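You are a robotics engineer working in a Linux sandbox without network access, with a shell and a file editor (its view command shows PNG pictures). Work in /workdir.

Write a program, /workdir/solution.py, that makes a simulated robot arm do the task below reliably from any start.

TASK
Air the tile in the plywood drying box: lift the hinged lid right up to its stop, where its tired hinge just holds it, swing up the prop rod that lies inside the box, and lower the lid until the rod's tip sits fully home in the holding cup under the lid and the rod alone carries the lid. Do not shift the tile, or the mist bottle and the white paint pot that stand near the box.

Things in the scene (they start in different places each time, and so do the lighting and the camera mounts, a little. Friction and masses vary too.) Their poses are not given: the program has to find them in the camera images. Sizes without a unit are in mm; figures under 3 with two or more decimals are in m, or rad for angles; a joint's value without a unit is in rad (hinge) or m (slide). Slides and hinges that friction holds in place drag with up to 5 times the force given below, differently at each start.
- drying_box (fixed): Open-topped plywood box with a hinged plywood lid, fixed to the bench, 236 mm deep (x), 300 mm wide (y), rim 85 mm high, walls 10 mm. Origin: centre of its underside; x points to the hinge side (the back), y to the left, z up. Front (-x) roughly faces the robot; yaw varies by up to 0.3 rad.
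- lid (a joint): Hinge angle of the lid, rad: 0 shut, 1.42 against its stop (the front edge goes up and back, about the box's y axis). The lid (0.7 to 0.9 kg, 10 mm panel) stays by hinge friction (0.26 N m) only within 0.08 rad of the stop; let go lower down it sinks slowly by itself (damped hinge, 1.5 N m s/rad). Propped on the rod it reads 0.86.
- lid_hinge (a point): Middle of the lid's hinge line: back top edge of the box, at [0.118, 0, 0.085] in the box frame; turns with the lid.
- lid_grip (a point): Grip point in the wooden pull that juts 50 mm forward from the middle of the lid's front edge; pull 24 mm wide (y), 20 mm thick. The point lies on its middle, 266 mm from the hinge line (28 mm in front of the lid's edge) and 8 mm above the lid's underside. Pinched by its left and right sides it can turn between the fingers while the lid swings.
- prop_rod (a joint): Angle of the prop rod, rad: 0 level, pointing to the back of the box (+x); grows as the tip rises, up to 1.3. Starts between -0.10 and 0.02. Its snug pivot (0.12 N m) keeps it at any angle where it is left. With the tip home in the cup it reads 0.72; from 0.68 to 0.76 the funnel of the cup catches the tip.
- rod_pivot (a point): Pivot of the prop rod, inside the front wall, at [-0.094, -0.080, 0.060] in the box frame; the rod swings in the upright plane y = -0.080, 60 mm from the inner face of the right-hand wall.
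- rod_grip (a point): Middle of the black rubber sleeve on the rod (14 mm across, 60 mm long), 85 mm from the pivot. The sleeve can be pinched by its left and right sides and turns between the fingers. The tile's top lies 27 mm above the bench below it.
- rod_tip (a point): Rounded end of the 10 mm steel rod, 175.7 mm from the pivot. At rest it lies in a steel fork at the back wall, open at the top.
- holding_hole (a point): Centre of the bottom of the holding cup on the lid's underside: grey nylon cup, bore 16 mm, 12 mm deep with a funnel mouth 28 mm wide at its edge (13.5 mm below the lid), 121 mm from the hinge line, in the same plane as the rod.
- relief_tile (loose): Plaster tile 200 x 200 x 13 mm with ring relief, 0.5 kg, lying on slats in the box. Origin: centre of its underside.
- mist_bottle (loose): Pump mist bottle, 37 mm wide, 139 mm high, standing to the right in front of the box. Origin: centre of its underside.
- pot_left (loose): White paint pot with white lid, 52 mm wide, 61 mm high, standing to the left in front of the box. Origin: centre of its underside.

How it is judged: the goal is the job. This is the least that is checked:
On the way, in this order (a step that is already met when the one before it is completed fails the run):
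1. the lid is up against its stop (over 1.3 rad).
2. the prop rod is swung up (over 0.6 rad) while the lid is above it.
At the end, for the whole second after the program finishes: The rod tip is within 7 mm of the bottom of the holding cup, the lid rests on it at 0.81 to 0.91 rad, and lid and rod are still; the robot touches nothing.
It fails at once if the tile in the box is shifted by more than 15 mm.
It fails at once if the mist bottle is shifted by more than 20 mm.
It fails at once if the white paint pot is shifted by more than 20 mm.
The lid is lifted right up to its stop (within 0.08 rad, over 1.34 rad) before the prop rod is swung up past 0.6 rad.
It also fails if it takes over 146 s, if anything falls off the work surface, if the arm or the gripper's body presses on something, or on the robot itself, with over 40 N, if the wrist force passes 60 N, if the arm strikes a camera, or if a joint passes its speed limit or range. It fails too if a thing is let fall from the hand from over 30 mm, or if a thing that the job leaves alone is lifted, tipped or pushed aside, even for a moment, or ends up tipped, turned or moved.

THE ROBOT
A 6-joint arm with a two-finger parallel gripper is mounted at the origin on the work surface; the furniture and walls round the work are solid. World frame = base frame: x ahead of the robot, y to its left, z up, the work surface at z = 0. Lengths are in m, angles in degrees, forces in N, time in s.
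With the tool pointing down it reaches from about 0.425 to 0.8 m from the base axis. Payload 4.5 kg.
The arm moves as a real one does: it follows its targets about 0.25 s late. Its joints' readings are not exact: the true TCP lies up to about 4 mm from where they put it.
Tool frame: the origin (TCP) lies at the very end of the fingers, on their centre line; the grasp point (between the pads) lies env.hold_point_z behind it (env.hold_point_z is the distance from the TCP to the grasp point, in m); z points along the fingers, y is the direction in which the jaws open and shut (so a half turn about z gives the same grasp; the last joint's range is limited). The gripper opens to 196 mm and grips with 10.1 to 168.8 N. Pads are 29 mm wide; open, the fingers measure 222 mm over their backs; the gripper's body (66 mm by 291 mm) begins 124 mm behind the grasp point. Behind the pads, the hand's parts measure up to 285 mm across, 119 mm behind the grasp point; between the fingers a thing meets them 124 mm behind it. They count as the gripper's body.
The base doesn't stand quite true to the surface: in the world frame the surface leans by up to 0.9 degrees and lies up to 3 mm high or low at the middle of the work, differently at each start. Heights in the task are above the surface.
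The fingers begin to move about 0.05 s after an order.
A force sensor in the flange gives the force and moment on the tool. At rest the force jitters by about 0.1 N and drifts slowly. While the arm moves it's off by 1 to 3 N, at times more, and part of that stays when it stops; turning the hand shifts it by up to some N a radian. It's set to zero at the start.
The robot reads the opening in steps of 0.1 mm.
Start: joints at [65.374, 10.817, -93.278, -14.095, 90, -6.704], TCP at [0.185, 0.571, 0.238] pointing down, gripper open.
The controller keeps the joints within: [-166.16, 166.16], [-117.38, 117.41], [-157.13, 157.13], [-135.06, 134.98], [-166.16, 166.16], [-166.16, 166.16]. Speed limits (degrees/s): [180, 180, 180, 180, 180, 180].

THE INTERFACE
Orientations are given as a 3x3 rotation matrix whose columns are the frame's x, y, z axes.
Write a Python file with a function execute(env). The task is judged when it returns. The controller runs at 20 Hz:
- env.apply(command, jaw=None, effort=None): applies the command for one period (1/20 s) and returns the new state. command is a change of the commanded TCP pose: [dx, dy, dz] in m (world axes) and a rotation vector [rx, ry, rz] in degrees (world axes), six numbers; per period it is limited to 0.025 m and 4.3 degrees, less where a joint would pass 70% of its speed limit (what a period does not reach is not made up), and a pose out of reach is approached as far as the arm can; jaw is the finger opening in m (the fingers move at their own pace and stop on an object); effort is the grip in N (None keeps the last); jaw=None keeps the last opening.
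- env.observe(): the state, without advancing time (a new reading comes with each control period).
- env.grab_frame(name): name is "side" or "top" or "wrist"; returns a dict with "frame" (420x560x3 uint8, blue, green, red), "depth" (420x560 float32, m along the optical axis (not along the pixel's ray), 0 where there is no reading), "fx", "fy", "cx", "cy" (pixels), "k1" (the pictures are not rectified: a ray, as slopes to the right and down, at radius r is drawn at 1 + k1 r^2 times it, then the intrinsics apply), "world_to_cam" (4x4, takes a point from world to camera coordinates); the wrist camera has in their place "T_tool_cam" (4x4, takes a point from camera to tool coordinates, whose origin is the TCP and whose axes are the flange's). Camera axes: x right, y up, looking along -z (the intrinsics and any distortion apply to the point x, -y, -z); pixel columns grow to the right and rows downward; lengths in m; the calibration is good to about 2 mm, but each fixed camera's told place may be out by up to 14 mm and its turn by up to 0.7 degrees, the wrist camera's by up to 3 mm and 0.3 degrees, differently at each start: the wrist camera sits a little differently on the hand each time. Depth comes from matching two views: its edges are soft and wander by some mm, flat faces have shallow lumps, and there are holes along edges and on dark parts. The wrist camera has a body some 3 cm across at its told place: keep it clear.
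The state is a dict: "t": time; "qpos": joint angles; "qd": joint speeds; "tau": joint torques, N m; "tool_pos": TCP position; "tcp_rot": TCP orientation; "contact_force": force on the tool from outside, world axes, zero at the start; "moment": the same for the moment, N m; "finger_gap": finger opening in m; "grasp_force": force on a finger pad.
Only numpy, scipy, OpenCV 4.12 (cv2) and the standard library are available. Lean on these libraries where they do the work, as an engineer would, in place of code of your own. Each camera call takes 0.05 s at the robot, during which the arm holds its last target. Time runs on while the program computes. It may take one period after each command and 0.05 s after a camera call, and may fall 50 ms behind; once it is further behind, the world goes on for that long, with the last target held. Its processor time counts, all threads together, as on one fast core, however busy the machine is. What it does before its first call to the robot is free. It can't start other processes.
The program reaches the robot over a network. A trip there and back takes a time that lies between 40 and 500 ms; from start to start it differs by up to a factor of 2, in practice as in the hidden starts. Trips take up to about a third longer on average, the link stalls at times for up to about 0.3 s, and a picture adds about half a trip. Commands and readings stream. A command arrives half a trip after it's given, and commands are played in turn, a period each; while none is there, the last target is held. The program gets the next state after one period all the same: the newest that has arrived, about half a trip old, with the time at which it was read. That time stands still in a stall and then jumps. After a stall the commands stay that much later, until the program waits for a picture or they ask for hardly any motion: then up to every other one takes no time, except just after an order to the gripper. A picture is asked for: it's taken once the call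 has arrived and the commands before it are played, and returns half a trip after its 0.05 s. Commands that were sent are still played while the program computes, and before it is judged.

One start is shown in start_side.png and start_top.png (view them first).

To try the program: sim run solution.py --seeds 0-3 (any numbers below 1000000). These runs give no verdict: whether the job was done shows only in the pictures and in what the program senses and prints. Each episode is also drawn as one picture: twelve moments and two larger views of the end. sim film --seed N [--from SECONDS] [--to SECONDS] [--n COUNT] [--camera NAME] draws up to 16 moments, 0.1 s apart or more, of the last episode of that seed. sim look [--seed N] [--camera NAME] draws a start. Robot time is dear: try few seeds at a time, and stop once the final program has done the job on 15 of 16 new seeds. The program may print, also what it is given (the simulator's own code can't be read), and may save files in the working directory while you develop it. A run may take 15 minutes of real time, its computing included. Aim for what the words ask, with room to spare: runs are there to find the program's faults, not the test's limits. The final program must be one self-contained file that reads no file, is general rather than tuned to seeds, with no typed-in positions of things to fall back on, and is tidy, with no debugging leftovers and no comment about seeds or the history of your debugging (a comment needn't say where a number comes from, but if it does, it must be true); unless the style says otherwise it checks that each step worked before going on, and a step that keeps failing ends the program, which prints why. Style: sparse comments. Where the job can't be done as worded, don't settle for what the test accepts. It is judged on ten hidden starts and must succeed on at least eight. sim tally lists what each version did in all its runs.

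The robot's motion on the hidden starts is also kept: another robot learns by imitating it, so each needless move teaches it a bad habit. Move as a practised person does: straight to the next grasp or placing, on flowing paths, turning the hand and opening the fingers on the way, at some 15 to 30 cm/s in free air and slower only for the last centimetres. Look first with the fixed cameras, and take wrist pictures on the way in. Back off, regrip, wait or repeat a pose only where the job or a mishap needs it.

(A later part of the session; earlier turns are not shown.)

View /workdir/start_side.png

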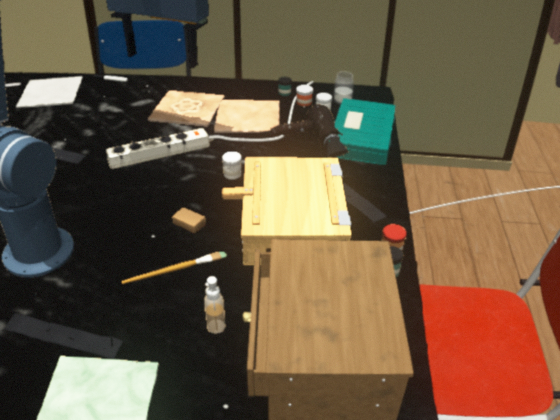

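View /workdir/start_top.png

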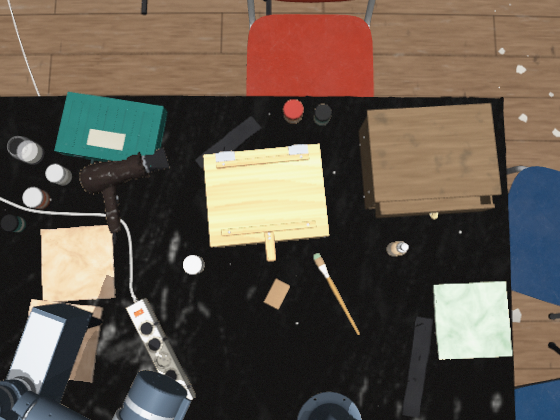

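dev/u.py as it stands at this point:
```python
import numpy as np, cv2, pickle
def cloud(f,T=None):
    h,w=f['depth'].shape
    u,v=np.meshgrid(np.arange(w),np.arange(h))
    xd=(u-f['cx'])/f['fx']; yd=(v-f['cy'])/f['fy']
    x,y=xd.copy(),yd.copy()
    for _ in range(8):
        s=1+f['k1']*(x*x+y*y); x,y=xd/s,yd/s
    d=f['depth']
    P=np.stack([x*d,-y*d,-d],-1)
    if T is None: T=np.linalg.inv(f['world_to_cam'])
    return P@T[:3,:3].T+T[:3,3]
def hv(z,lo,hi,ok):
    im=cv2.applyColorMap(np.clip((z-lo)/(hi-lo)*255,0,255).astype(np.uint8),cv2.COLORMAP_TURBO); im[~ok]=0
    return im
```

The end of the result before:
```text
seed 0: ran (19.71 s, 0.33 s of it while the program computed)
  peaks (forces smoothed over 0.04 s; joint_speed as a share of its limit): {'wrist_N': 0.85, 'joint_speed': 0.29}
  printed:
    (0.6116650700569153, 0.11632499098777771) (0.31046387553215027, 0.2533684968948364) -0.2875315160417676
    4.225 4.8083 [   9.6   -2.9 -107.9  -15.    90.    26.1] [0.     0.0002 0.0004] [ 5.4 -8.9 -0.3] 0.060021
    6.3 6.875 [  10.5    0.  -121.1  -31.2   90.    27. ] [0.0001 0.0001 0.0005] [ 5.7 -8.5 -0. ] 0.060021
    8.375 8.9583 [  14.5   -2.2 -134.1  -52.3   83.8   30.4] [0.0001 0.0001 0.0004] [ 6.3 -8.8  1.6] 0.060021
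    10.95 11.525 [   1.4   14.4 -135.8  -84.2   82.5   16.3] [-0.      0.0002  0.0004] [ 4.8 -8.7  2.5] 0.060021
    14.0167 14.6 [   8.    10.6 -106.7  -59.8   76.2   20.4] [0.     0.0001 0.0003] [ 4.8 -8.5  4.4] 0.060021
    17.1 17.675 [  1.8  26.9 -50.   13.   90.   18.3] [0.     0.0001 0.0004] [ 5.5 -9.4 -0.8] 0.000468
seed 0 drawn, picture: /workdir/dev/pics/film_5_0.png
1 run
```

```bash
cd /workdir/dev; cat > v2.py <<'E'
from u import *
d=pickle.load(open('e1.pkl','rb'))
r=[]
for f,s in d['pics']:
    T=np.eye(4);T[:3,:3]=s['tcp_rot'];T[:3,3]=s['tool_pos']
    P=cloud(f,T@f['T_tool_cam'])
    r.append(np.vstack([f['frame'],hv(P[...,2],.07,.12,f['depth']>0)]))
cv2.imwrite('a.png',np.vstack([np.hstack(r[:3]),np.hstack(r[3:])]))
# kinematics
from scipy.optimize import least_squares
from scipy.spatial.transform import Rotation as Rot
S=[s for s,_ in d['log']]
def fk(q,p):
    d1,a2,a3,d4,d5,d6=p; q=np.radians(q)
    Rz=Rot.from_euler('z',q[0]).as_matrix()
    a=q[1];b=q[1]-q[2];c=b+q[3]
    u=lambda t:np.array([np.sin(t),0,np.cos(t)])
    ey=np.array([0,1.,0])
    z=u(c+np.pi/2)*np.sin(q[4])+ey*np.cos(q[4])*sg
    return Rz@(np.array([0,0,d1])+a2*u(a)+a3*u(b)+d4*ey+d5*u(c)+d6*z),Rz@z
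for sg in (1,-1):
    r=least_squares(lambda p:np.concatenate([fk(s['qpos'],p)[0]-s['tool_pos'] for s in S[::3]]),[.2,.4,.4,.1,.1,.3])
    print(sg,r.x,abs(r.fun).max(),max(abs(fk(s['qpos'],r.x)[1]-s['tcp_rot'][:,2]).max() for s in S))
for s,c in d['log'][:75:2]: print(s['t'],(s['tool_pos']-c).round(4),s['contact_force'].round(1),s['finger_gap'])
E
python3 v2.py
```

View /workdir/dev/a.png

View /workdir/dev/pics/film_5_0.png

```text
1 [0.03568498 0.4786423  0.2987911  0.02916668 0.24832542 0.19621769] 0.07584816454121387 0.4715652686813374
-1 [0.26441 0.37394 0.31058 0.07006 0.22448 0.31758] 3.316693586441488e-10 6.661338147750939e-16
0.775 [-0.0003  0.0003 -0.    ] [-0.1 -0.2 -0.1] 0.196443
0.8833 [-0.0022  0.003  -0.    ] [-0.  -0.   0.1] 0.196443
0.975 [-0.006   0.0082 -0.    ] [ 0.2  0.  -0.1] 0.196443
1.075 [-0.0114  0.0157 -0.0001] [-0.2 -0.1  0.1] 0.196443
1.175 [-0.0184  0.0254 -0.0001] [ 0.1 -0.4 -0.2] 0.19164599999999998
1.2833 [-0.0267  0.0369 -0.0001] [-0.3  0.4  0.1] 0.170703
1.3833 [-0.0352  0.0488 -0.0001] [-0.3  1.6 -0.6] 0.148707
1.4833 [-0.0435  0.0602 -0.0001] [-0.6  1.  -0.1] 0.12659399999999998
1.5833 [-0.0512  0.0709 -0.0001] [-0.1  1.6  0.1] 0.104364
1.6833 [-0.0581  0.0807 -0.    ] [-0.8  0.8 -0.4] 0.082251
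1.7833 [-0.0644  0.0895  0.    ] [-1.8  1.2 -0.3] 0.063882
1.8833 [-0.0698  0.0972  0.0001] [ 1.   0.2 -0.7] 0.060489
1.975 [-7.540e-02  1.051e-01  1.000e-04] [ 0.9 -0.5 -0.1] 0.060021
2.0833 [-7.850e-02  1.095e-01  1.000e-04] [ 0.9 -0.  -0.3] 0.060021
2.1833 [-8.160e-02  1.141e-01  1.000e-04] [ 0.5  0.1 -0.5] 0.060021
2.2833 [-8.400e-02  1.175e-01  1.000e-04] [3.4 1.3 0.3] 0.060021
2.3833 [-0.0856  0.1199  0.0002] [ 1.9 -1.4 -1.3] 0.060021
2.4833 [-0.0863  0.1214  0.0003] [ 2.5 -1.7 -1. ] 0.060021
2.5833 [-0.0861  0.1217  0.0005] [ 3.5 -1.3  0.1] 0.060021
2.6833 [-0.0854  0.1208  0.0005] [ 3.6 -2.3 -1.4] 0.060021
2.775 [-0.0851  0.1205  0.0005] [ 5.3 -1.6 -2.2] 0.060021
2.8833 [-0.0816  0.1156  0.0004] [ 5.2 -4.5  0.2] 0.060021
2.9833 [-0.0785  0.1114  0.0005] [ 4.9 -5.   0.4] 0.060021
3.075 [-0.0759  0.1077  0.0004] [ 5.4 -2.7  0.8] 0.060021
3.1833 [-0.0701  0.0996  0.0004] [ 5.4 -5.8 -0.8] 0.060021
3.2833 [-0.065   0.0919  0.0004] [ 6.7 -5.7 -0.6] 0.060021
3.3833 [-0.0592  0.0831  0.0005] [ 5.9 -6.1 -0.8] 0.060021
3.475 [-0.0534  0.0746  0.0005] [ 6.1 -6.2 -0.9] 0.060021
3.575 [-0.0459  0.0636  0.0004] [ 6.4 -7.4 -0.7] 0.060021
3.6833 [-0.0364  0.0503  0.0005] [ 6.4 -7.6  0. ] 0.060021
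3.7833 [-0.0273  0.0376  0.0005] [ 6.3 -8.5  0.8] 0.060021
3.875 [-0.0197  0.0272  0.0006] [ 7.1 -7.6  0. ] 0.060021
3.9833 [-0.0122  0.017   0.0005] [ 5.6 -8.2  0.7] 0.060021
4.0833 [-0.007   0.0099  0.0004] [ 6.7 -9.7 -0.2] 0.060021
4.175 [-0.0037  0.0054  0.0004] [ 6.2 -9.3 -0.2] 0.060021
4.85 [0.0001 0.0001 0.0009] [ 5.7 -8.9 -0.4] 0.060021
4.95 [ 0.0011 -0.0001  0.0052] [ 5.7 -8.5 -0.4] 0.060021
5.0583 [ 0.0027 -0.0006  0.0129] [ 5.6 -8.6 -0.6] 0.060021
```

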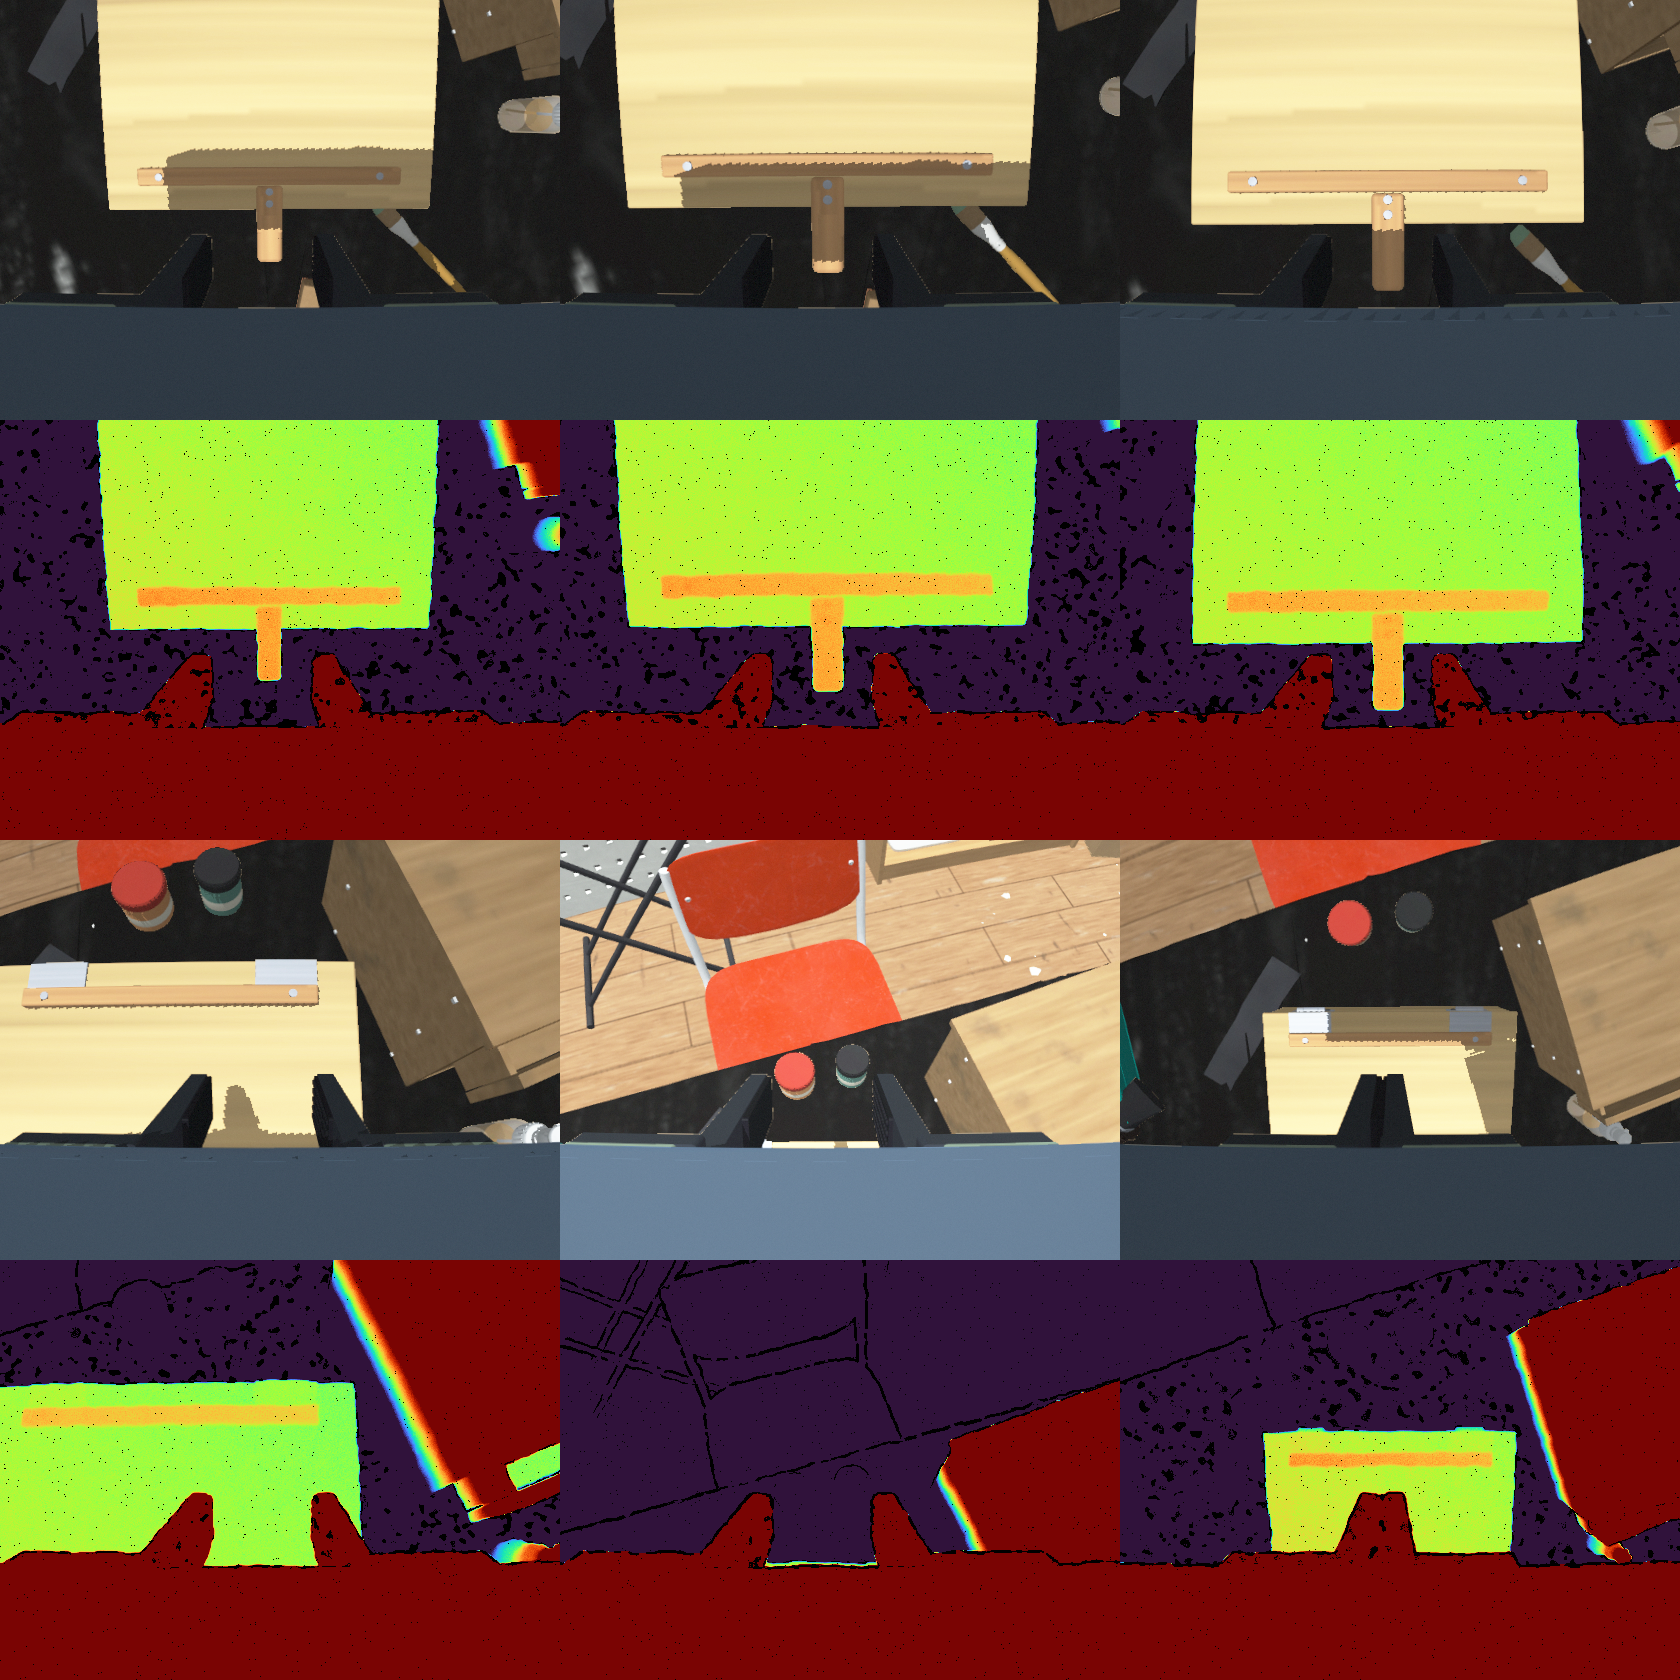

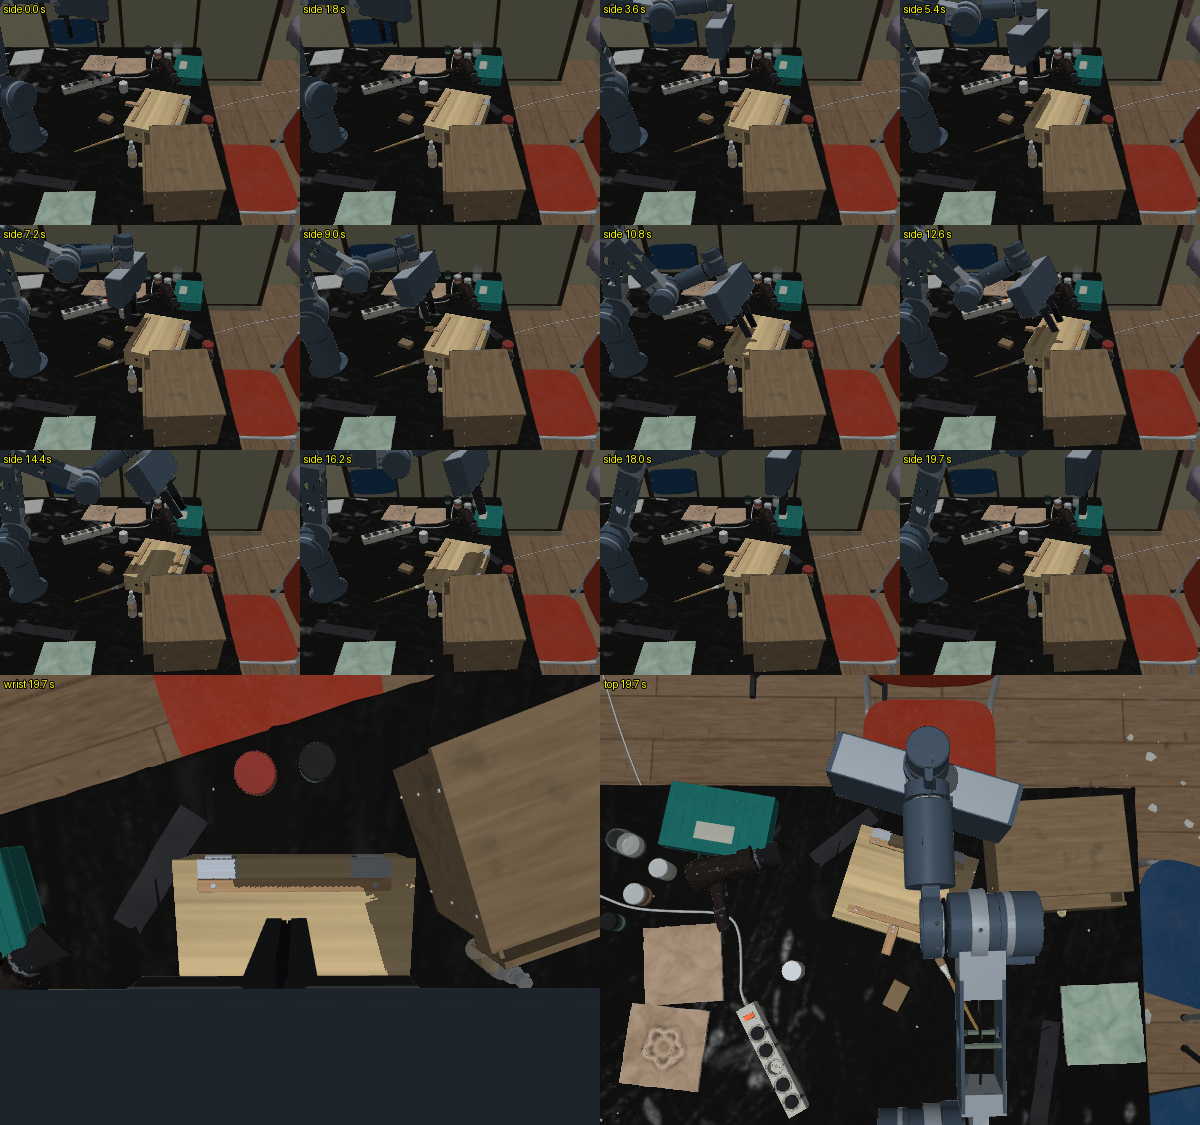

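```bash
cd /workdir/dev; cat > v3.py <<'E'
from u import *
import matplotlib; matplotlib.use('Agg'); import matplotlib.pyplot as plt
E
python3 v3.py; cat > v3.py <<'E'
from u import *
def scat(pts,a,b,lo,hi,sc,col=None):
    W=((np.array(hi)-lo)*sc).astype(int); im=np.full((W[1],W[0],3),255,np.uint8)
    for x in np.arange(np.ceil(lo[0]*100),hi[0]*100): cv2.line(im,(int((x/100-lo[0])*sc),0),(int((x/100-lo[0])*sc),W[1]),(0,0,255) if x==0 else (220,220,220))
    for y in np.arange(np.ceil(lo[1]*100),hi[1]*100): cv2.line(im,(0,int((hi[1]-y/100)*sc)),(W[0],int((hi[1]-y/100)*sc)),(0,0,255) if y==0 else (220,220,220))
    u=((pts[:,a]-lo[0])*sc).astype(int);v=((hi[1]-pts[:,b])*sc).astype(int);k=(u>=0)&(u<W[0])&(v>=0)&(v<W[1])
    im[v[k],u[k]]=0 if col is None else col[k]
    return im
if __name__=='__main__':
    fs=[pickle.load(open(f's{i}.pkl','rb'))['wrist'] for i in range(4)]+[p[0] for p in pickle.load(open('e1.pkl','rb'))['pics'][::5]]
    r=[]
    for f in fs:
        P=cloud(f,f['T_tool_cam'])[f['depth']>0]
        P=P[P[:,2]<.02]
        r.append(np.hstack([scat(P,1,2,(-.15,-.15),(.15,.01),2500),scat(P,0,2,(-.03,-.15),(.05,.01),2500)]))
    cv2.imwrite('a.png',np.hstack([np.vstack(r[:3]),np.vstack(r[3:])]))
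    f=fs[4];cv2.imwrite('b.png',cv2.resize(np.vstack([np.clip(f['frame'][200:330,130:430]*4.,0,255).astype(np.uint8),hv(f['depth'],.1,.28,f['depth']>0)[200:330,130:430]]),None,fx=4,fy=4,interpolation=0))
E
python3 v3.py
```

View /workdir/dev/a.png

View /workdir/dev/b.png

```text
Traceback (most recent call last):
  File "/workdir/dev/v3.py", line 2, in <module>
    import matplotlib; matplotlib.use('Agg'); import matplotlib.pyplot as plt
    ^^^^^^^^^^^^^^^^^
ModuleNotFoundError: No module named 'matplotlib'
```

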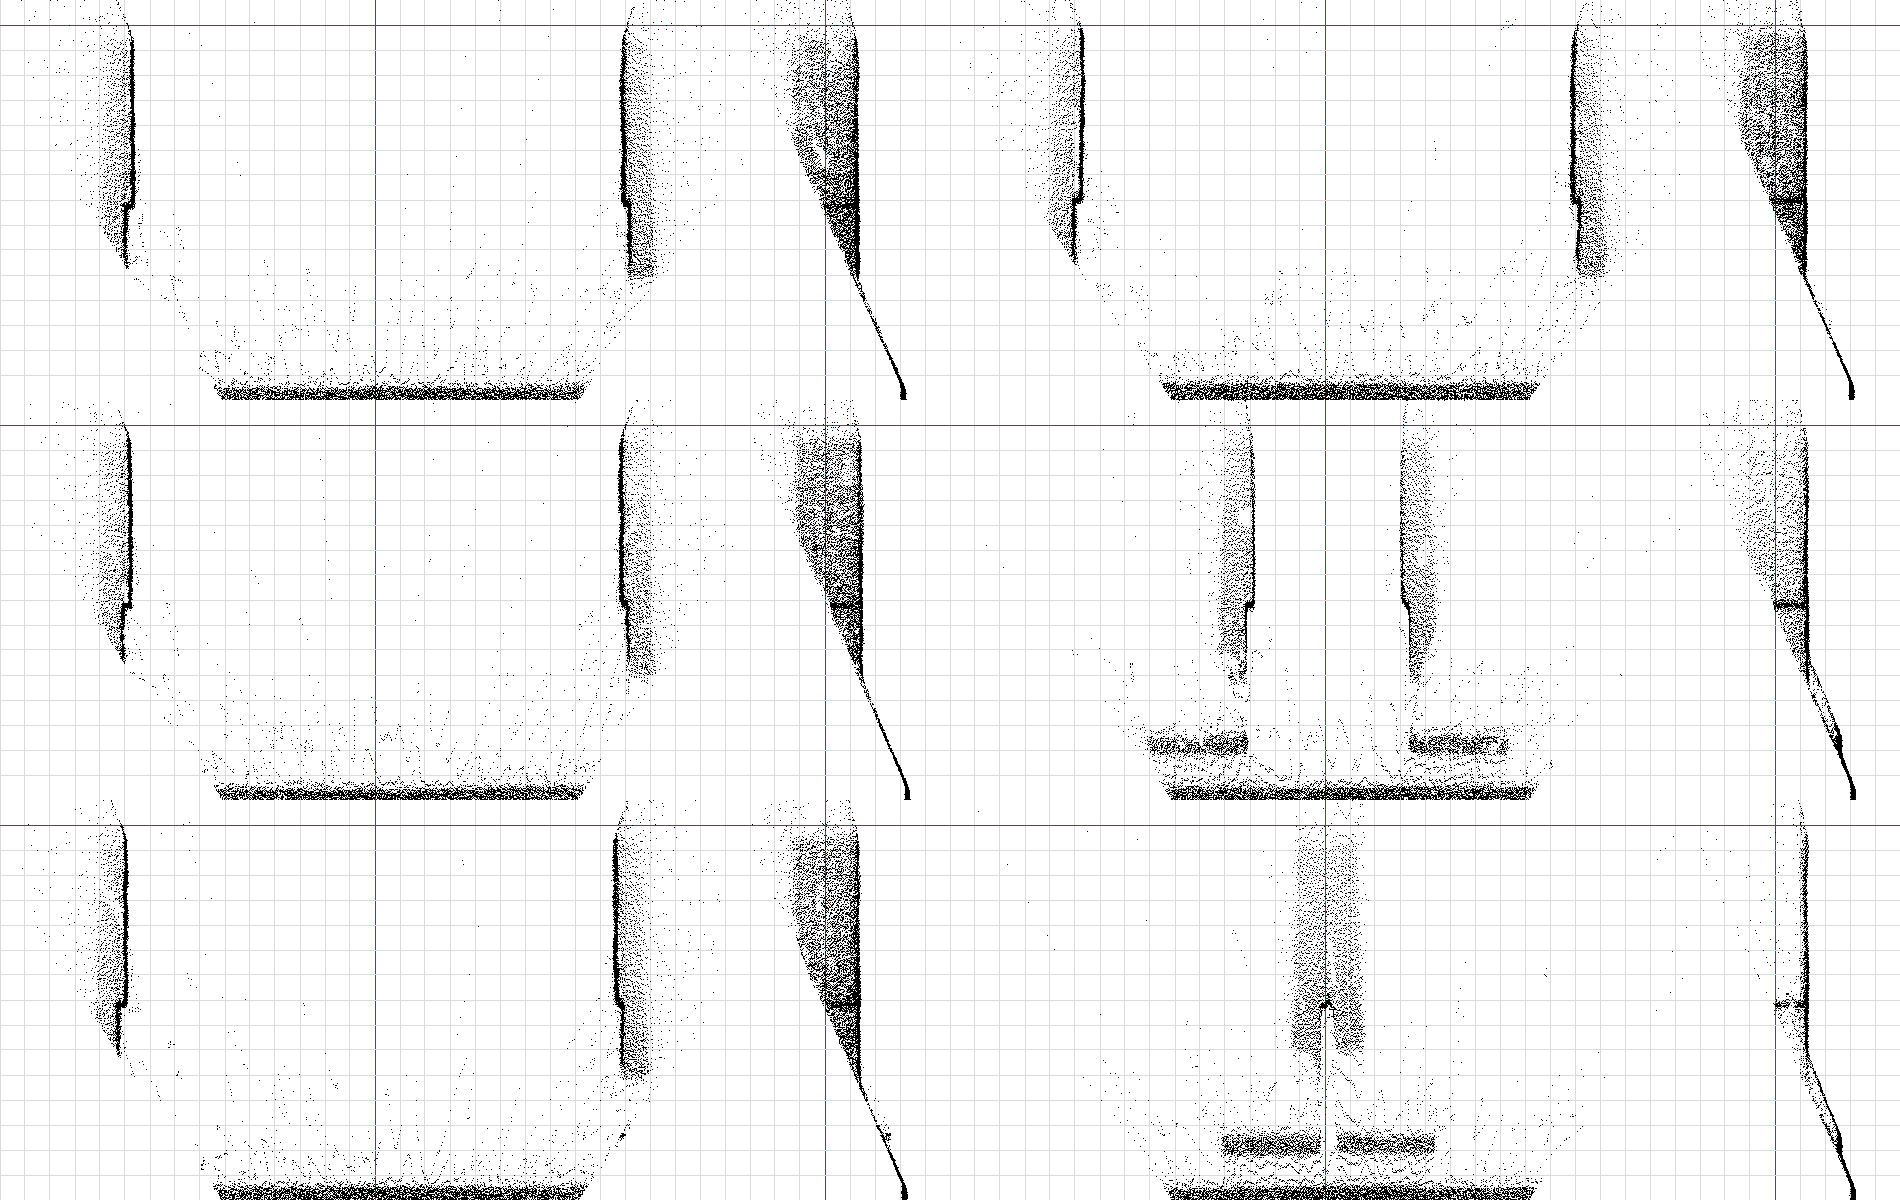

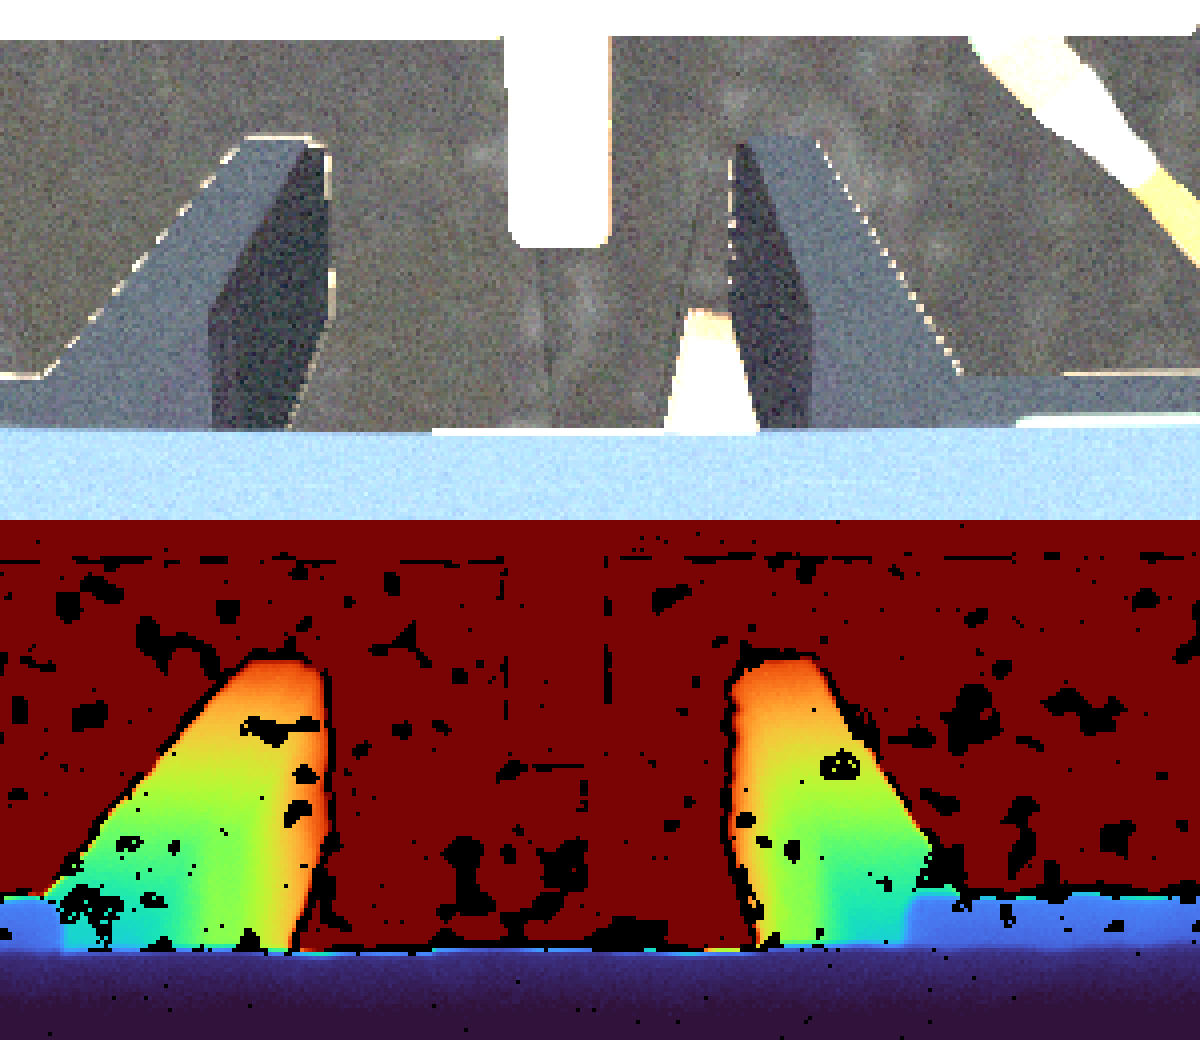

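```bash
cd /workdir/dev; cat > v4.py <<'E'
from u import *
from scipy.spatial.transform import Rotation as Rot
from scipy.optimize import least_squares
d=pickle.load(open('e1.pkl','rb'))
B=np.eye(4);B[:3,:3]=Rot.from_euler('z',d['yaw']).as_matrix();B[:3,3]=d['o']
def proj(f,T,p):
    c=(p-T[:3,3])@T[:3,:3]; x,y=c[...,0]/-c[...,2],c[...,1]/c[...,2]; s=1+f['k1']*(x*x+y*y)
    return (f['cx']+f['fx']*x*s).astype(np.float32),(f['cy']+f['fy']*y*s).astype(np.float32)
for f,s in [d['pics'][i] for i in (0,1,2,3,5)]:
    T=np.eye(4);T[:3,:3]=s['tcp_rot'];T[:3,3]=s['tool_pos'];T=np.linalg.inv(B)@T@f['T_tool_cam']
    P=cloud(f,T); q=P[(f['depth']>0)&(abs(P[...,2]-.095)<.025)&(abs(P[...,0])<.06)&(abs(P[...,1])<.12)]
    for th in (.005,.003,.003):
        A=np.c_[q[:,:2],np.ones(len(q))];c=np.linalg.lstsq(A,q[:,2],rcond=None)[0]; r=A@c-q[:,2];q=q[abs(r)<th]
    print('plane',c,r.std())
    xs=np.arange(-.2,.15,.0005);ys=np.arange(-.2,.2,.0005);X,Y=np.meshgrid(xs,ys,indexing='ij')
    u,v=proj(f,T,np.stack([X,Y,c[0]*X+c[1]*Y+c[2]],-1))
    G=cv2.remap(f['frame'][...,2].astype(np.float32),u,v,1)
    H=P[...,2]-(c[0]*P[...,0]+c[1]*P[...,1]+c[2])
    M=cv2.remap(((abs(H)<.012)&(f['depth']>0)).astype(np.float32),u,v,1)
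    print(' pull h',np.median(H[(abs(P[...,1])<.008)&(abs(P[...,0]+.14)<.01)&(abs(H)<.02)]))
    for nm,I in(('col',G),('dep',cv2.GaussianBlur(M,(0,0),2))):
        out=[]
        for x0 in(-.1,-.05,0,.08):
            g=np.gradient(I[abs(xs-x0)<.01].mean(0)); out.append((ys[np.argmax(g*(abs(ys+.15)<.02))],ys[np.argmin(g*(abs(ys-.15)<.02))]))
        g=np.gradient(I[abs(xs+.145)<.01].mean(0)); out.append((ys[np.argmax(g*(abs(ys)<.02))],ys[np.argmin(g*(abs(ys)<.02))]))
        for y0 in(-.1,0,.1):
            g=np.gradient(I[:,abs(ys-y0)<.008].mean(1)); out.append((xs[np.argmax(g*(abs(xs+(.12 if y0 else .17))<.02))],xs[np.argmin(g*(abs(xs-.12)<.012))]))
        print(' ',nm,(np.array(out)*1000).round(1).tolist())
E
python3 v4.py 2>/dev/null
```

```text
plane [-0.01077008  0.01056845  0.09574871] 0.0008126807554797878
 pull h 0.007868973400544085
  col [[-153.5, 148.5], [-153.5, 149.0], [-153.0, 149.0], [-200.0, -200.0], [-14.5, 9.5], [-131.5, -200.0], [-183.0, -200.0], [-132.5, -200.0]]
  dep [[-153.0, 147.5], [-153.0, 148.0], [-152.5, 148.0], [-200.0, -200.0], [-13.5, 9.0], [-131.5, -200.0], [-182.0, -200.0], [-131.5, -200.0]]
plane [-0.01118026  0.01016557  0.09516838] 0.0007484135445514359
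 pull h 0.007816783348424589
  col [[-153.5, 148.5], [-153.0, 148.5], [-153.0, 149.0], [-200.0, -200.0], [-15.0, 9.5], [-131.0, -200.0], [-183.0, -200.0], [-132.0, -200.0]]
  dep [[-152.5, 147.5], [-152.5, 148.5], [-151.5, 148.0], [-200.0, -200.0], [-14.0, 9.0], [-130.0, -200.0], [-182.0, -200.0], [-131.5, -200.0]]
plane [-0.00962216  0.00837931  0.09486215] 0.0007231251043515293
 pull h 0.007905118035221662
  col [[-153.5, 148.5], [-153.0, 148.5], [-153.0, 148.5], [-200.0, -200.0], [-15.0, 9.0], [-131.0, -200.0], [-182.0, -200.0], [-132.5, -200.0]]
  dep [[-153.0, 147.0], [-152.5, 147.5], [-152.0, 148.0], [-200.0, -200.0], [-14.0, 8.0], [-130.5, -200.0], [-181.5, -200.0], [-131.5, -200.0]]
plane [-0.01107489  0.00812169  0.09510421] 0.0007354587477114158
 pull h nan
  col [[-139.0, -200.0], [-155.5, -200.0], [-154.0, 130.0], [-153.5, 142.0], [-200.0, -200.0], [-120.5, 110.0], [-200.0, 108.0], [-127.0, 109.0]]
  dep [[-200.0, -200.0], [-200.0, -200.0], [-153.0, 130.0], [-153.0, 142.5], [-200.0, -200.0], [-200.0, 109.0], [-200.0, 108.0], [-200.0, 108.0]]
plane [-0.01035274  0.01157066  0.09754063] 0.0009303629900186414
 pull h nan
  col [[-146.5, 169.0], [-154.0, 149.0], [-153.5, 149.0], [-153.5, 149.0], [5.5, 9.5], [-106.0, 113.5], [-165.0, 112.5], [-127.0, 112.5]]
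  dep [[-200.0, -200.0], [-152.5, 146.5], [-152.5, 145.5], [-152.0, 147.0], [-200.0, -200.0], [-200.0, 112.5], [-200.0, 108.0], [-200.0, 110.5]]
```

```bash
cd /workdir; cat > solution.py <<'E'
"""Open the drying box, raise its prop rod and rest the lid on the rod."""
import cv2
import numpy as np
from scipy.interpolate import BSpline
from scipy.optimize import least_squares
from scipy.spatial.transform import Rotation, Slerp

DT = 0.05
EX, EY, EZ = np.eye(3)

# Geometry in the box frame (m, rad).
HINGE = np.array([0.118, 0.0, 0.085])
LID_FRONT, LID_HALF_WIDTH, LID_THICKNESS = -0.120, 0.151, 0.010
LID_TOP = HINGE[2] + LID_THICKNESS
PULL_FROM_HINGE = np.array([-0.266, 0.0, 0.008])
PULL_WIDTH = 0.024
LID_STOP, LID_HOLDS, LID_PROPPED = 1.42, 1.34, 0.86
PIVOT = np.array([-0.094, -0.080, 0.060])
SLEEVE_AT, SLEEVE_HALF_LENGTH, SLEEVE_WIDTH = 0.085, 0.030, 0.014
ROD_LENGTH, ROD_WIDTH, ROD_HOME = 0.1757, 0.010, 0.72

PULL_OPENING, SLEEVE_OPENING = 0.055, 0.036
PULL_GRIP, SLEEVE_GRIP = 25.0, 25.0
ROD_PITCH = np.radians(12)
FORCE_LIMIT = 35.0
TRIES = 3


class Failure(Exception):
    pass


def turn(axis, angle):
    return Rotation.from_rotvec(axis * angle)


DOWN = turn(EX, np.pi)


def transform(rot, pos):
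    T = np.eye(4)
    T[:3, :3], T[:3, 3] = rot, pos
    return T


def carry(T, points):
    return points @ T[:3, :3].T + T[:3, 3]


def pull_point(angle):
    return HINGE + turn(EY, angle).apply(PULL_FROM_HINGE)


def rod_axis(angle):
    return np.array([np.cos(angle), 0.0, np.sin(angle)])


# ---------------------------------------------------------------- vision

class Picture:
    """A colour and depth picture, with the camera's pose in the world."""

    def __init__(self, shot, pose):
        self.shot, self.pose = shot, pose
        depth = shot["depth"]
        v, u = np.nonzero(depth > 0)
        drawn = np.c_[(u - shot["cx"]) / shot["fx"], (v - shot["cy"]) / shot["fy"]]
        ray = drawn
        for _ in range(4):
            ray = drawn / (1 + shot["k1"] * (ray[:, :1] ** 2 + ray[:, 1:] ** 2))
        self.pixels = v, u
        self.cloud = np.c_[ray[:, 0], -ray[:, 1], -np.ones(len(u))] * depth[v, u, None]

    def points(self, frame=np.eye(4)):
        return carry(np.linalg.inv(frame) @ self.pose, self.cloud)

    def sample(self, image, frame, points):
        s = self.shot
        c = carry(np.linalg.inv(self.pose) @ frame, points)
        x, y = -c[..., 0] / c[..., 2], c[..., 1] / c[..., 2]
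        k = 1 + s["k1"] * (x * x + y * y)
        return cv2.remap(np.float32(image), np.float32(s["cx"] + s["fx"] * x * k),
                         np.float32(s["cy"] + s["fy"] * y * k), cv2.INTER_LINEAR,
                         borderValue=np.nan)

    def mask(self, chosen):
        image = np.zeros(self.shot["depth"].shape, np.uint8)
        image[self.pixels] = chosen
        return cv2.morphologyEx(image, cv2.MORPH_CLOSE, np.ones((3, 3)))


def fit_plane(points, bands):
    """Coefficients of z = a x + b y + c, fitted within ever narrower bands."""
    A = np.c_[points[:, :2], np.ones(len(points))]
    plane = np.array([0.0, 0.0, np.median(points[:, 2])])
    for band in bands:
        near = abs(A @ plane - points[:, 2]) < band
        plane = np.linalg.lstsq(A[near], points[near, 2], rcond=None)[0]
    return plane


def plane_frame(plane):
    normal = np.r_[-plane[:2], 1.0]
    return transform(Rotation.align_vectors([normal], [EZ])[0].as_matrix(), plane[2] * EZ)


def find_box(picture):
    """Rough box frame: the lid-sized rectangle at lid height in the top view."""
    p = picture.points()
    bench = plane_frame(fit_plane(p[abs(p[:, 2]) < 0.04][::7], (0.03, 0.012, 0.006, 0.004)))
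    p = picture.points(bench)
    mask = cv2.morphologyEx(picture.mask(abs(p[:, 2] - LID_TOP) < 0.018), cv2.MORPH_OPEN,
                            cv2.getStructuringElement(cv2.MORPH_ELLIPSE, (17, 17)))
    count, labels = cv2.connectedComponents(mask)
    for label in range(1, count):
        blob = np.float32(p[labels[picture.pixels] == label, :2])
        centre, size, angle = cv2.minAreaRect(blob)
        if np.allclose(sorted(size), (-2 * LID_FRONT, 2 * LID_HALF_WIDTH), atol=0.03):
            yaw = np.radians((angle + 90 * (size[0] > size[1]) + 90) % 180 - 90)
            return bench @ transform(turn(EZ, yaw).as_matrix(), [*centre, 0.0])
    return None


def refine_box(picture, box):
    """Box frame from the shut lid's top face and its front and side edges."""
    p = picture.points(box)
    face = p[(abs(p[:, 0]) < 0.06) & (abs(p[:, 1]) < 0.12) & (abs(p[:, 2] - LID_TOP) < 0.04)]
    if len(face) < 2000:
        return None
    top = box @ plane_frame(fit_plane(face[::3], (0.008, 0.003, 0.003)))
    on_lid = picture.mask(abs(picture.points(top)[:, 2]) < 0.012)
    red = picture.shot["frame"][..., 2]

    # Scan outwards across each edge: depth finds it, colour pins it down.
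    scans = [([x, side * LID_HALF_WIDTH, 0], side * EY, LID_HALF_WIDTH)
             for side in (-1, 1) for x in np.arange(-0.08, 0.05, 0.003)]
    scans += [([LID_FRONT, side * y, 0], -EX, -LID_FRONT)
              for side in (-1, 1) for y in np.arange(0.05, 0.12, 0.003)]
    origin, normal, reach = map(np.array, zip(*scans))
    steps = np.arange(-0.04, 0.04, 0.0004)
    lines = origin[:, None] + steps[:, None] * normal[:, None]
    inside = picture.sample(cv2.blur(np.float32(on_lid), (3, 3)), top, lines) > 0.5
    rough = steps[np.argmin(inside, axis=1)]
    fall = -np.gradient(cv2.blur(picture.sample(red, top, lines), (3, 1)), axis=1)
    fall = np.nan_to_num(fall) * (abs(steps - rough[:, None]) < 0.004)
    seen = inside[:, 0] & (fall.max(axis=1) > 2)
    edge = origin + steps[np.argmax(fall, axis=1), None] * normal

    def misfit(q):
        local = turn(EZ, -q[2]).apply(edge - [q[0], q[1], 0])
        return ((local * normal).sum(axis=1) - reach)[seen]

    if seen.sum() < 40:
        return None
    q = np.zeros(3)
    for scale in (0.005, 0.0007):
        q = least_squares(misfit, q, loss="cauchy", f_scale=scale).x
    good = normal[seen][abs(misfit(q)) < 0.002]
    if min((good @ n > 0.5).sum() for n in (EY, -EY, -EX)) < 10:
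        return None
    return top @ transform(turn(EZ, q[2]).as_matrix(), [q[0], q[1], -LID_TOP])


def camera_side_error(picture, gap):
    """How far off the tool's centre line the wrist camera sees the two pads."""
    p = carry(picture.shot["T_tool_cam"], picture.cloud)
    p = p[(abs(p[:, 0]) < 0.008) & (abs(p[:, 2] + 0.04) < 0.022)]
    pads = [p[abs(p[:, 1] - side * gap / 2) < 0.007, 1] for side in (-1, 1)]
    if min(map(len, pads)) < 30:
        return 0.0
    return (np.median(pads[0]) + np.median(pads[1])) / 2


def measure_rod(picture, box, low, high):
    """The rod's angle and its sideways offset from the model, or None."""
    p = picture.points(box) - PIVOT
    radius, angle = np.hypot(p[:, 0], p[:, 2]), np.arctan2(p[:, 2], p[:, 0])
    keep = (abs(p[:, 1]) < 0.008) & (abs(radius - 0.135) < 0.03) & (angle > low) & (angle < high)
    if keep.sum() < 100:
        return None
    counts, bins = np.histogram(angle[keep], np.arange(low, high + 0.02, 0.02))
    rough = bins[np.argmax(np.convolve(counts, np.ones(3), "same"))] - 0.02
    keep &= abs(angle - rough) < 0.1
    p, radius = p[keep], radius[keep]
    half = np.where(radius < SLEEVE_AT + SLEEVE_HALF_LENGTH, SLEEVE_WIDTH, ROD_WIDTH) / 2

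    def misfit(q):
        return np.hypot(p @ rod_axis(q[0] + np.pi / 2), p[:, 1] - q[1]) - half

    fit = least_squares(misfit, [rough - 0.02, 0.0], loss="cauchy", f_scale=0.001)
    on_rod = abs(fit.fun) < 0.0015
    if on_rod.sum() < 100 or np.ptp(radius[on_rod]) < 0.03:
        return None
    return fit.x


def measure_lid(picture, box, face):
    """The lid's angle from the face that lies `face` above its underside, or None."""
    p = picture.points(box) - HINGE
    radius = np.hypot(p[:, 0], p[:, 2])
    keep = (abs(p[:, 1]) < 0.13) & (radius > 0.06) & (radius < 0.235) & (p[:, 2] > 0.005)
    angle = np.arctan2(p[keep, 2], -p[keep, 0]) - np.arcsin(face / radius[keep])
    if len(angle) < 1500:
        return None
    counts, bins = np.histogram(angle, np.arange(-0.1, 1.6, 0.02))
    near = abs(angle - bins[np.argmax(counts)] - 0.01) < 0.03
    return np.median(angle[near]) if near.sum() > 1500 else None


# ---------------------------------------------------------------- motion

class Arm:
    """Streams smooth paths of the grasp point, given in the box frame."""

    def __init__(self, env):
        self.env = env
        self.state = env.observe()
        self.tcp = np.array(self.state["tool_pos"])
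        self.rot = Rotation.from_matrix(self.state["tcp_rot"])
        self.box = np.eye(4)
        self.camera_error = None
        self.force_zero = np.zeros(3)
        self.jaw = self.effort = None

    @property
    def box_rot(self):
        return Rotation.from_matrix(self.box[:3, :3])

    def pose(self):
        point = self.tcp - self.rot.apply(EZ) * self.env.hold_point_z
        return carry(np.linalg.inv(self.box), point), self.box_rot.inv() * self.rot

    def force(self):
        return (self.state["contact_force"] - self.force_zero) @ self.box[:3, :3]

    def step(self, point, rot):
        rot = self.box_rot * rot
        tcp = carry(self.box, point) + rot.apply(EZ) * self.env.hold_point_z
        command = np.r_[tcp - self.tcp, (rot * self.rot.inv()).as_rotvec(degrees=True)]
        self.state = self.env.apply(command, jaw=self.jaw, effort=self.effort)
        self.tcp, self.rot = tcp, rot

    def hold(self):
        self.state = self.env.apply(np.zeros(6), jaw=self.jaw, effort=self.effort)

    def settle(self, within=0.0007):
        for _ in range(40):
            if np.linalg.norm(self.state["tool_pos"] - self.tcp) < within:
                return
            self.hold()

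    def follow(self, points, rots, speed, end_speed=None, end_length=0.0):
        """Run along a sampled path; False if a force cut it short."""
        turned = (rots[1:] * rots[:-1].inv()).magnitude()
        ds = np.maximum(np.linalg.norm(np.diff(points, axis=0), axis=1), 0.25 * turned) + 1e-7
        s = np.r_[0, np.cumsum(ds)]
        left = s[-1] - s
        accel = 0.5
        v = np.minimum(speed, np.sqrt(2 * accel * np.minimum(s, left)))
        if end_speed:
            v = np.minimum(v, np.sqrt(end_speed ** 2 + accel * np.maximum(left - end_length, 0)))
        t = np.r_[0, np.cumsum(2 * ds / (v[1:] + v[:-1]))]
        ticks = np.linspace(0, t[-1], int(t[-1] / DT) + 2)[1:]
        path = np.column_stack([np.interp(ticks, t, axis) for axis in points.T])
        for point, rot in zip(path, Slerp(t, rots)(ticks)):
            self.step(point, rot)
            if np.linalg.norm(self.force()) > FORCE_LIMIT:
                return False
        return True

    def glide(self, guides, rot, speed=0.28, **ending):
        """Free move on a spline that rounds off the guide points and ends on the last."""
        start, start_rot = self.pose()
        control = np.vstack([start, *guides])
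        degree = min(2, len(control) - 1)
        knots = np.r_[[0] * degree, np.linspace(0, 1, len(control) - degree + 1), [1] * degree]
        u = np.linspace(0, 1, 150)
        points = BSpline(knots, control, degree)(u)
        blend = np.clip((u - 0.15) / 0.7, 0, 1)
        rots = Slerp([0, 1], Rotation.concatenate([start_rot, rot]))(blend ** 2 * (3 - 2 * blend))
        if not self.follow(points, rots, speed, **ending):
            raise Failure("the hand met something on a free move")

    def pinch(self, width, effort):
        self.settle(0.002)
        self.force_zero = np.array(self.state["contact_force"])
        self.jaw, self.effort = 0.0, effort
        for _ in range(50):
            self.hold()
            if self.state["grasp_force"] > 0.5 * effort:
                break
        return abs(self.state["finger_gap"] - width) < 0.004

    def release(self, opening):
        gap = self.state["finger_gap"]
        self.jaw = opening
        for _ in range(50):
            self.hold()
            if self.state["finger_gap"] > gap + 0.003:
                return
        raise Failure("the fingers did not open")

    def look(self):
        self.settle(0.003)
        shot = self.env.grab_frame("wrist")
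        self.state = self.env.observe()
        tool = transform(self.state["tcp_rot"], self.state["tool_pos"])
        picture = Picture(shot, None)
        if self.camera_error is None:
            self.camera_error = camera_side_error(picture, self.state["finger_gap"])
        picture.pose = tool @ transform(np.eye(3), -self.camera_error * EY) @ shot["T_tool_cam"]
        return picture


def rod_hand(angle, roll):
    """Hand attitude on the sleeve: jaws square to the rod, rolled about it."""
    return turn(EY, -angle) * turn(EX, -roll) * turn(EY, angle - ROD_PITCH) * DOWN


def execute(env):
    arm = Arm(env)
    shot = env.grab_frame("top")
    top = Picture(shot, np.linalg.inv(shot["world_to_cam"]))
    arm.box = find_box(top)
    arm.jaw = PULL_OPENING
    arm.glide([pull_point(0) + [0.005, 0, 0.09]], DOWN)
    arm.box = refine_box(arm.look(), arm.box)
    print(arm.box, arm.camera_error)
    arm.glide([pull_point(0) + 0.04 * EZ, pull_point(0)], DOWN, end_speed=0.06, end_length=0.015)
    print("pinch", arm.pinch(PULL_WIDTH, PULL_GRIP), arm.state["t"])
    a = np.linspace(0, 1.43, 150)
    print(arm.follow(np.array([pull_point(x) for x in a]), Rotation.concatenate([DOWN] * 150), 0.15, 0.04, 0.02))
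    arm.settle()
    arm.release(PULL_OPENING)
    roll = np.radians(15)
    R = rod_hand(-0.04, roll)
    g = PIVOT + SLEEVE_AT * rod_axis(-0.04)
    arm.jaw = SLEEVE_OPENING + 0.01
    arm.glide([pull_point(1.42) - 0.09 * EX, g - 0.17 * R.apply(EZ), g - 0.08 * R.apply(EZ)], R)
    arm.jaw = SLEEVE_OPENING
    pic = arm.look()
    rod = measure_rod(pic, arm.box, -0.16, 0.15)
    print("rod", rod, "lid", measure_lid(pic, arm.box, 0))
    a0, dy = rod
    R = rod_hand(a0, roll)
    def gp(x):
        return PIVOT + SLEEVE_AT * rod_axis(x) + dy * EY - 0.002 * rod_hand(x, roll).apply(EZ)
    arm.glide([gp(a0) - 0.04 * R.apply(EZ), gp(a0)], R, end_speed=0.05, end_length=0.02)
    print("pinch", arm.pinch(SLEEVE_WIDTH, SLEEVE_GRIP), arm.state["t"])
    a = np.linspace(a0, ROD_HOME, 100)
    print(arm.follow(np.array([gp(x) for x in a]), Rotation.concatenate([rod_hand(x, roll) for x in a]), 0.07))
    arm.settle()
    pic = arm.look()
    print("rod", measure_rod(pic, arm.box, 0.3, 1.1), "lid", measure_lid(pic, arm.box, 0))
    arm.release(SLEEVE_OPENING)
    R = arm.pose()[1]
    arm.glide([gp(ROD_HOME) - 0.07 * R.apply(EZ)], R)
    pic = arm.look()
    print("rod", measure_rod(pic, arm.box, 0.3, 1.1), "lid", measure_lid(pic, arm.box, 0))
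    env.grab_frame("side")
    arm.jaw = PULL_OPENING
    arm.glide([gp(ROD_HOME) - 0.15 * R.apply(EZ), pull_point(1.42) - 0.09 * EX, pull_point(1.42) - 0.04 * EX, pull_point(1.42)], DOWN, end_speed=0.06, end_length=0.015)
    print("pinch", arm.pinch(PULL_WIDTH, PULL_GRIP), arm.state["t"])
    a = np.linspace(1.42, 0.85, 150)
    print(arm.follow(np.array([pull_point(x) for x in a]), Rotation.concatenate([DOWN] * 150), 0.12, 0.03, 0.04))
    arm.settle()
    arm.release(PULL_OPENING)
    arm.glide([pull_point(0.86) + [-0.02, 0, 0.07]], DOWN)
    pic = arm.look()
    print("lid", measure_lid(pic, arm.box, LID_THICKNESS))
    env.grab_frame("side")
E
cat > dev/wrap.py <<'E'

_execute = execute
def execute(env):
    import pickle, os, sys, traceback
    log=[]; pics=[]
    class E:
        hold_point_z=env.hold_point_z
        def observe(s): return env.observe()
        def apply(s,c,jaw=None,effort=None):
            st=env.apply(c,jaw=jaw,effort=effort); a=arms[0]
            log.append((st,np.array(c),jaw,a.force_zero.copy(),a.box,a.tcp.copy())); return st
        def grab_frame(s,n):
            f=env.grab_frame(n); pics.append((n,f,env.observe(),arms[0].box,arms[0].camera_error)); return f
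    arms=[]
    init=Arm.__init__
    def ini(self,e): init(self,e); arms.append(self)
    Arm.__init__=ini
    try: _execute(E())
    except Exception: traceback.print_exc(file=sys.stdout)
    Arm.__init__=init
    i=0
    while os.path.exists(f'/workdir/dev/r{i}.pkl'): i+=1
    pickle.dump(dict(log=log,pics=pics),open(f'/workdir/dev/r{i}.pkl','wb')); print('saved',i)
E
cat > dev/t0.py <<'E'
import sys,pickle; sys.path.insert(0,'..')
from solution import *
for i in range(4):
    f=pickle.load(open(f's{i}.pkl','rb'))['top']; b=find_box(Picture(f,np.linalg.inv(f['world_to_cam']))); print(b[:3,3],Rotation.from_matrix(b[:3,:3]).as_rotvec())
d=pickle.load(open('e1.pkl','rb'));f=d['top'];b=find_box(Picture(f,np.linalg.inv(f['world_to_cam'])))
for f,s in d['pics'][:3]:
    p=Picture(f,transform(s['tcp_rot'],s['tool_pos'])@f['T_tool_cam']); c=refine_box(p,b); print(c[:3,3],Rotation.from_matrix(c[:3,:3]).as_rotvec(),camera_side_error(p,s['finger_gap']))
print(rod_hand(0,.26).as_matrix())
E
cd dev; python3 t0.py
```

```text
[0.61145754 0.11664012 0.00772991] [ 0.0087198   0.00447548 -0.28852697]
[0.57704581 0.10111806 0.00367402] [-0.00415001 -0.01220193  0.05528111]
[ 0.58805427  0.20076617 -0.00390995] [0.01019629 0.01315162 0.25958556]
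[0.59788404 0.12263063 0.01120132] [ 0.01574601 -0.00470117 -0.2466912 ]
[0.59899992 0.11876452 0.00086168] [ 0.01200658  0.00887881 -0.28318115] 0.0009976995965201678
[5.99178025e-01 1.18781778e-01 2.75021517e-04] [ 0.01160366  0.00990727 -0.281833  ] 0.0010284294255512461
[ 5.99382236e-01  1.18449729e-01 -3.99796313e-05] [ 0.00979877  0.00809813 -0.28050375] 0.000989371262066066
[[ 9.78147601e-01 -3.12250226e-17  2.07911691e-01]
 [ 5.34500522e-02 -9.66389978e-01 -2.51462725e-01]
 [ 2.00923774e-01  2.57080552e-01 -9.45272038e-01]]
```

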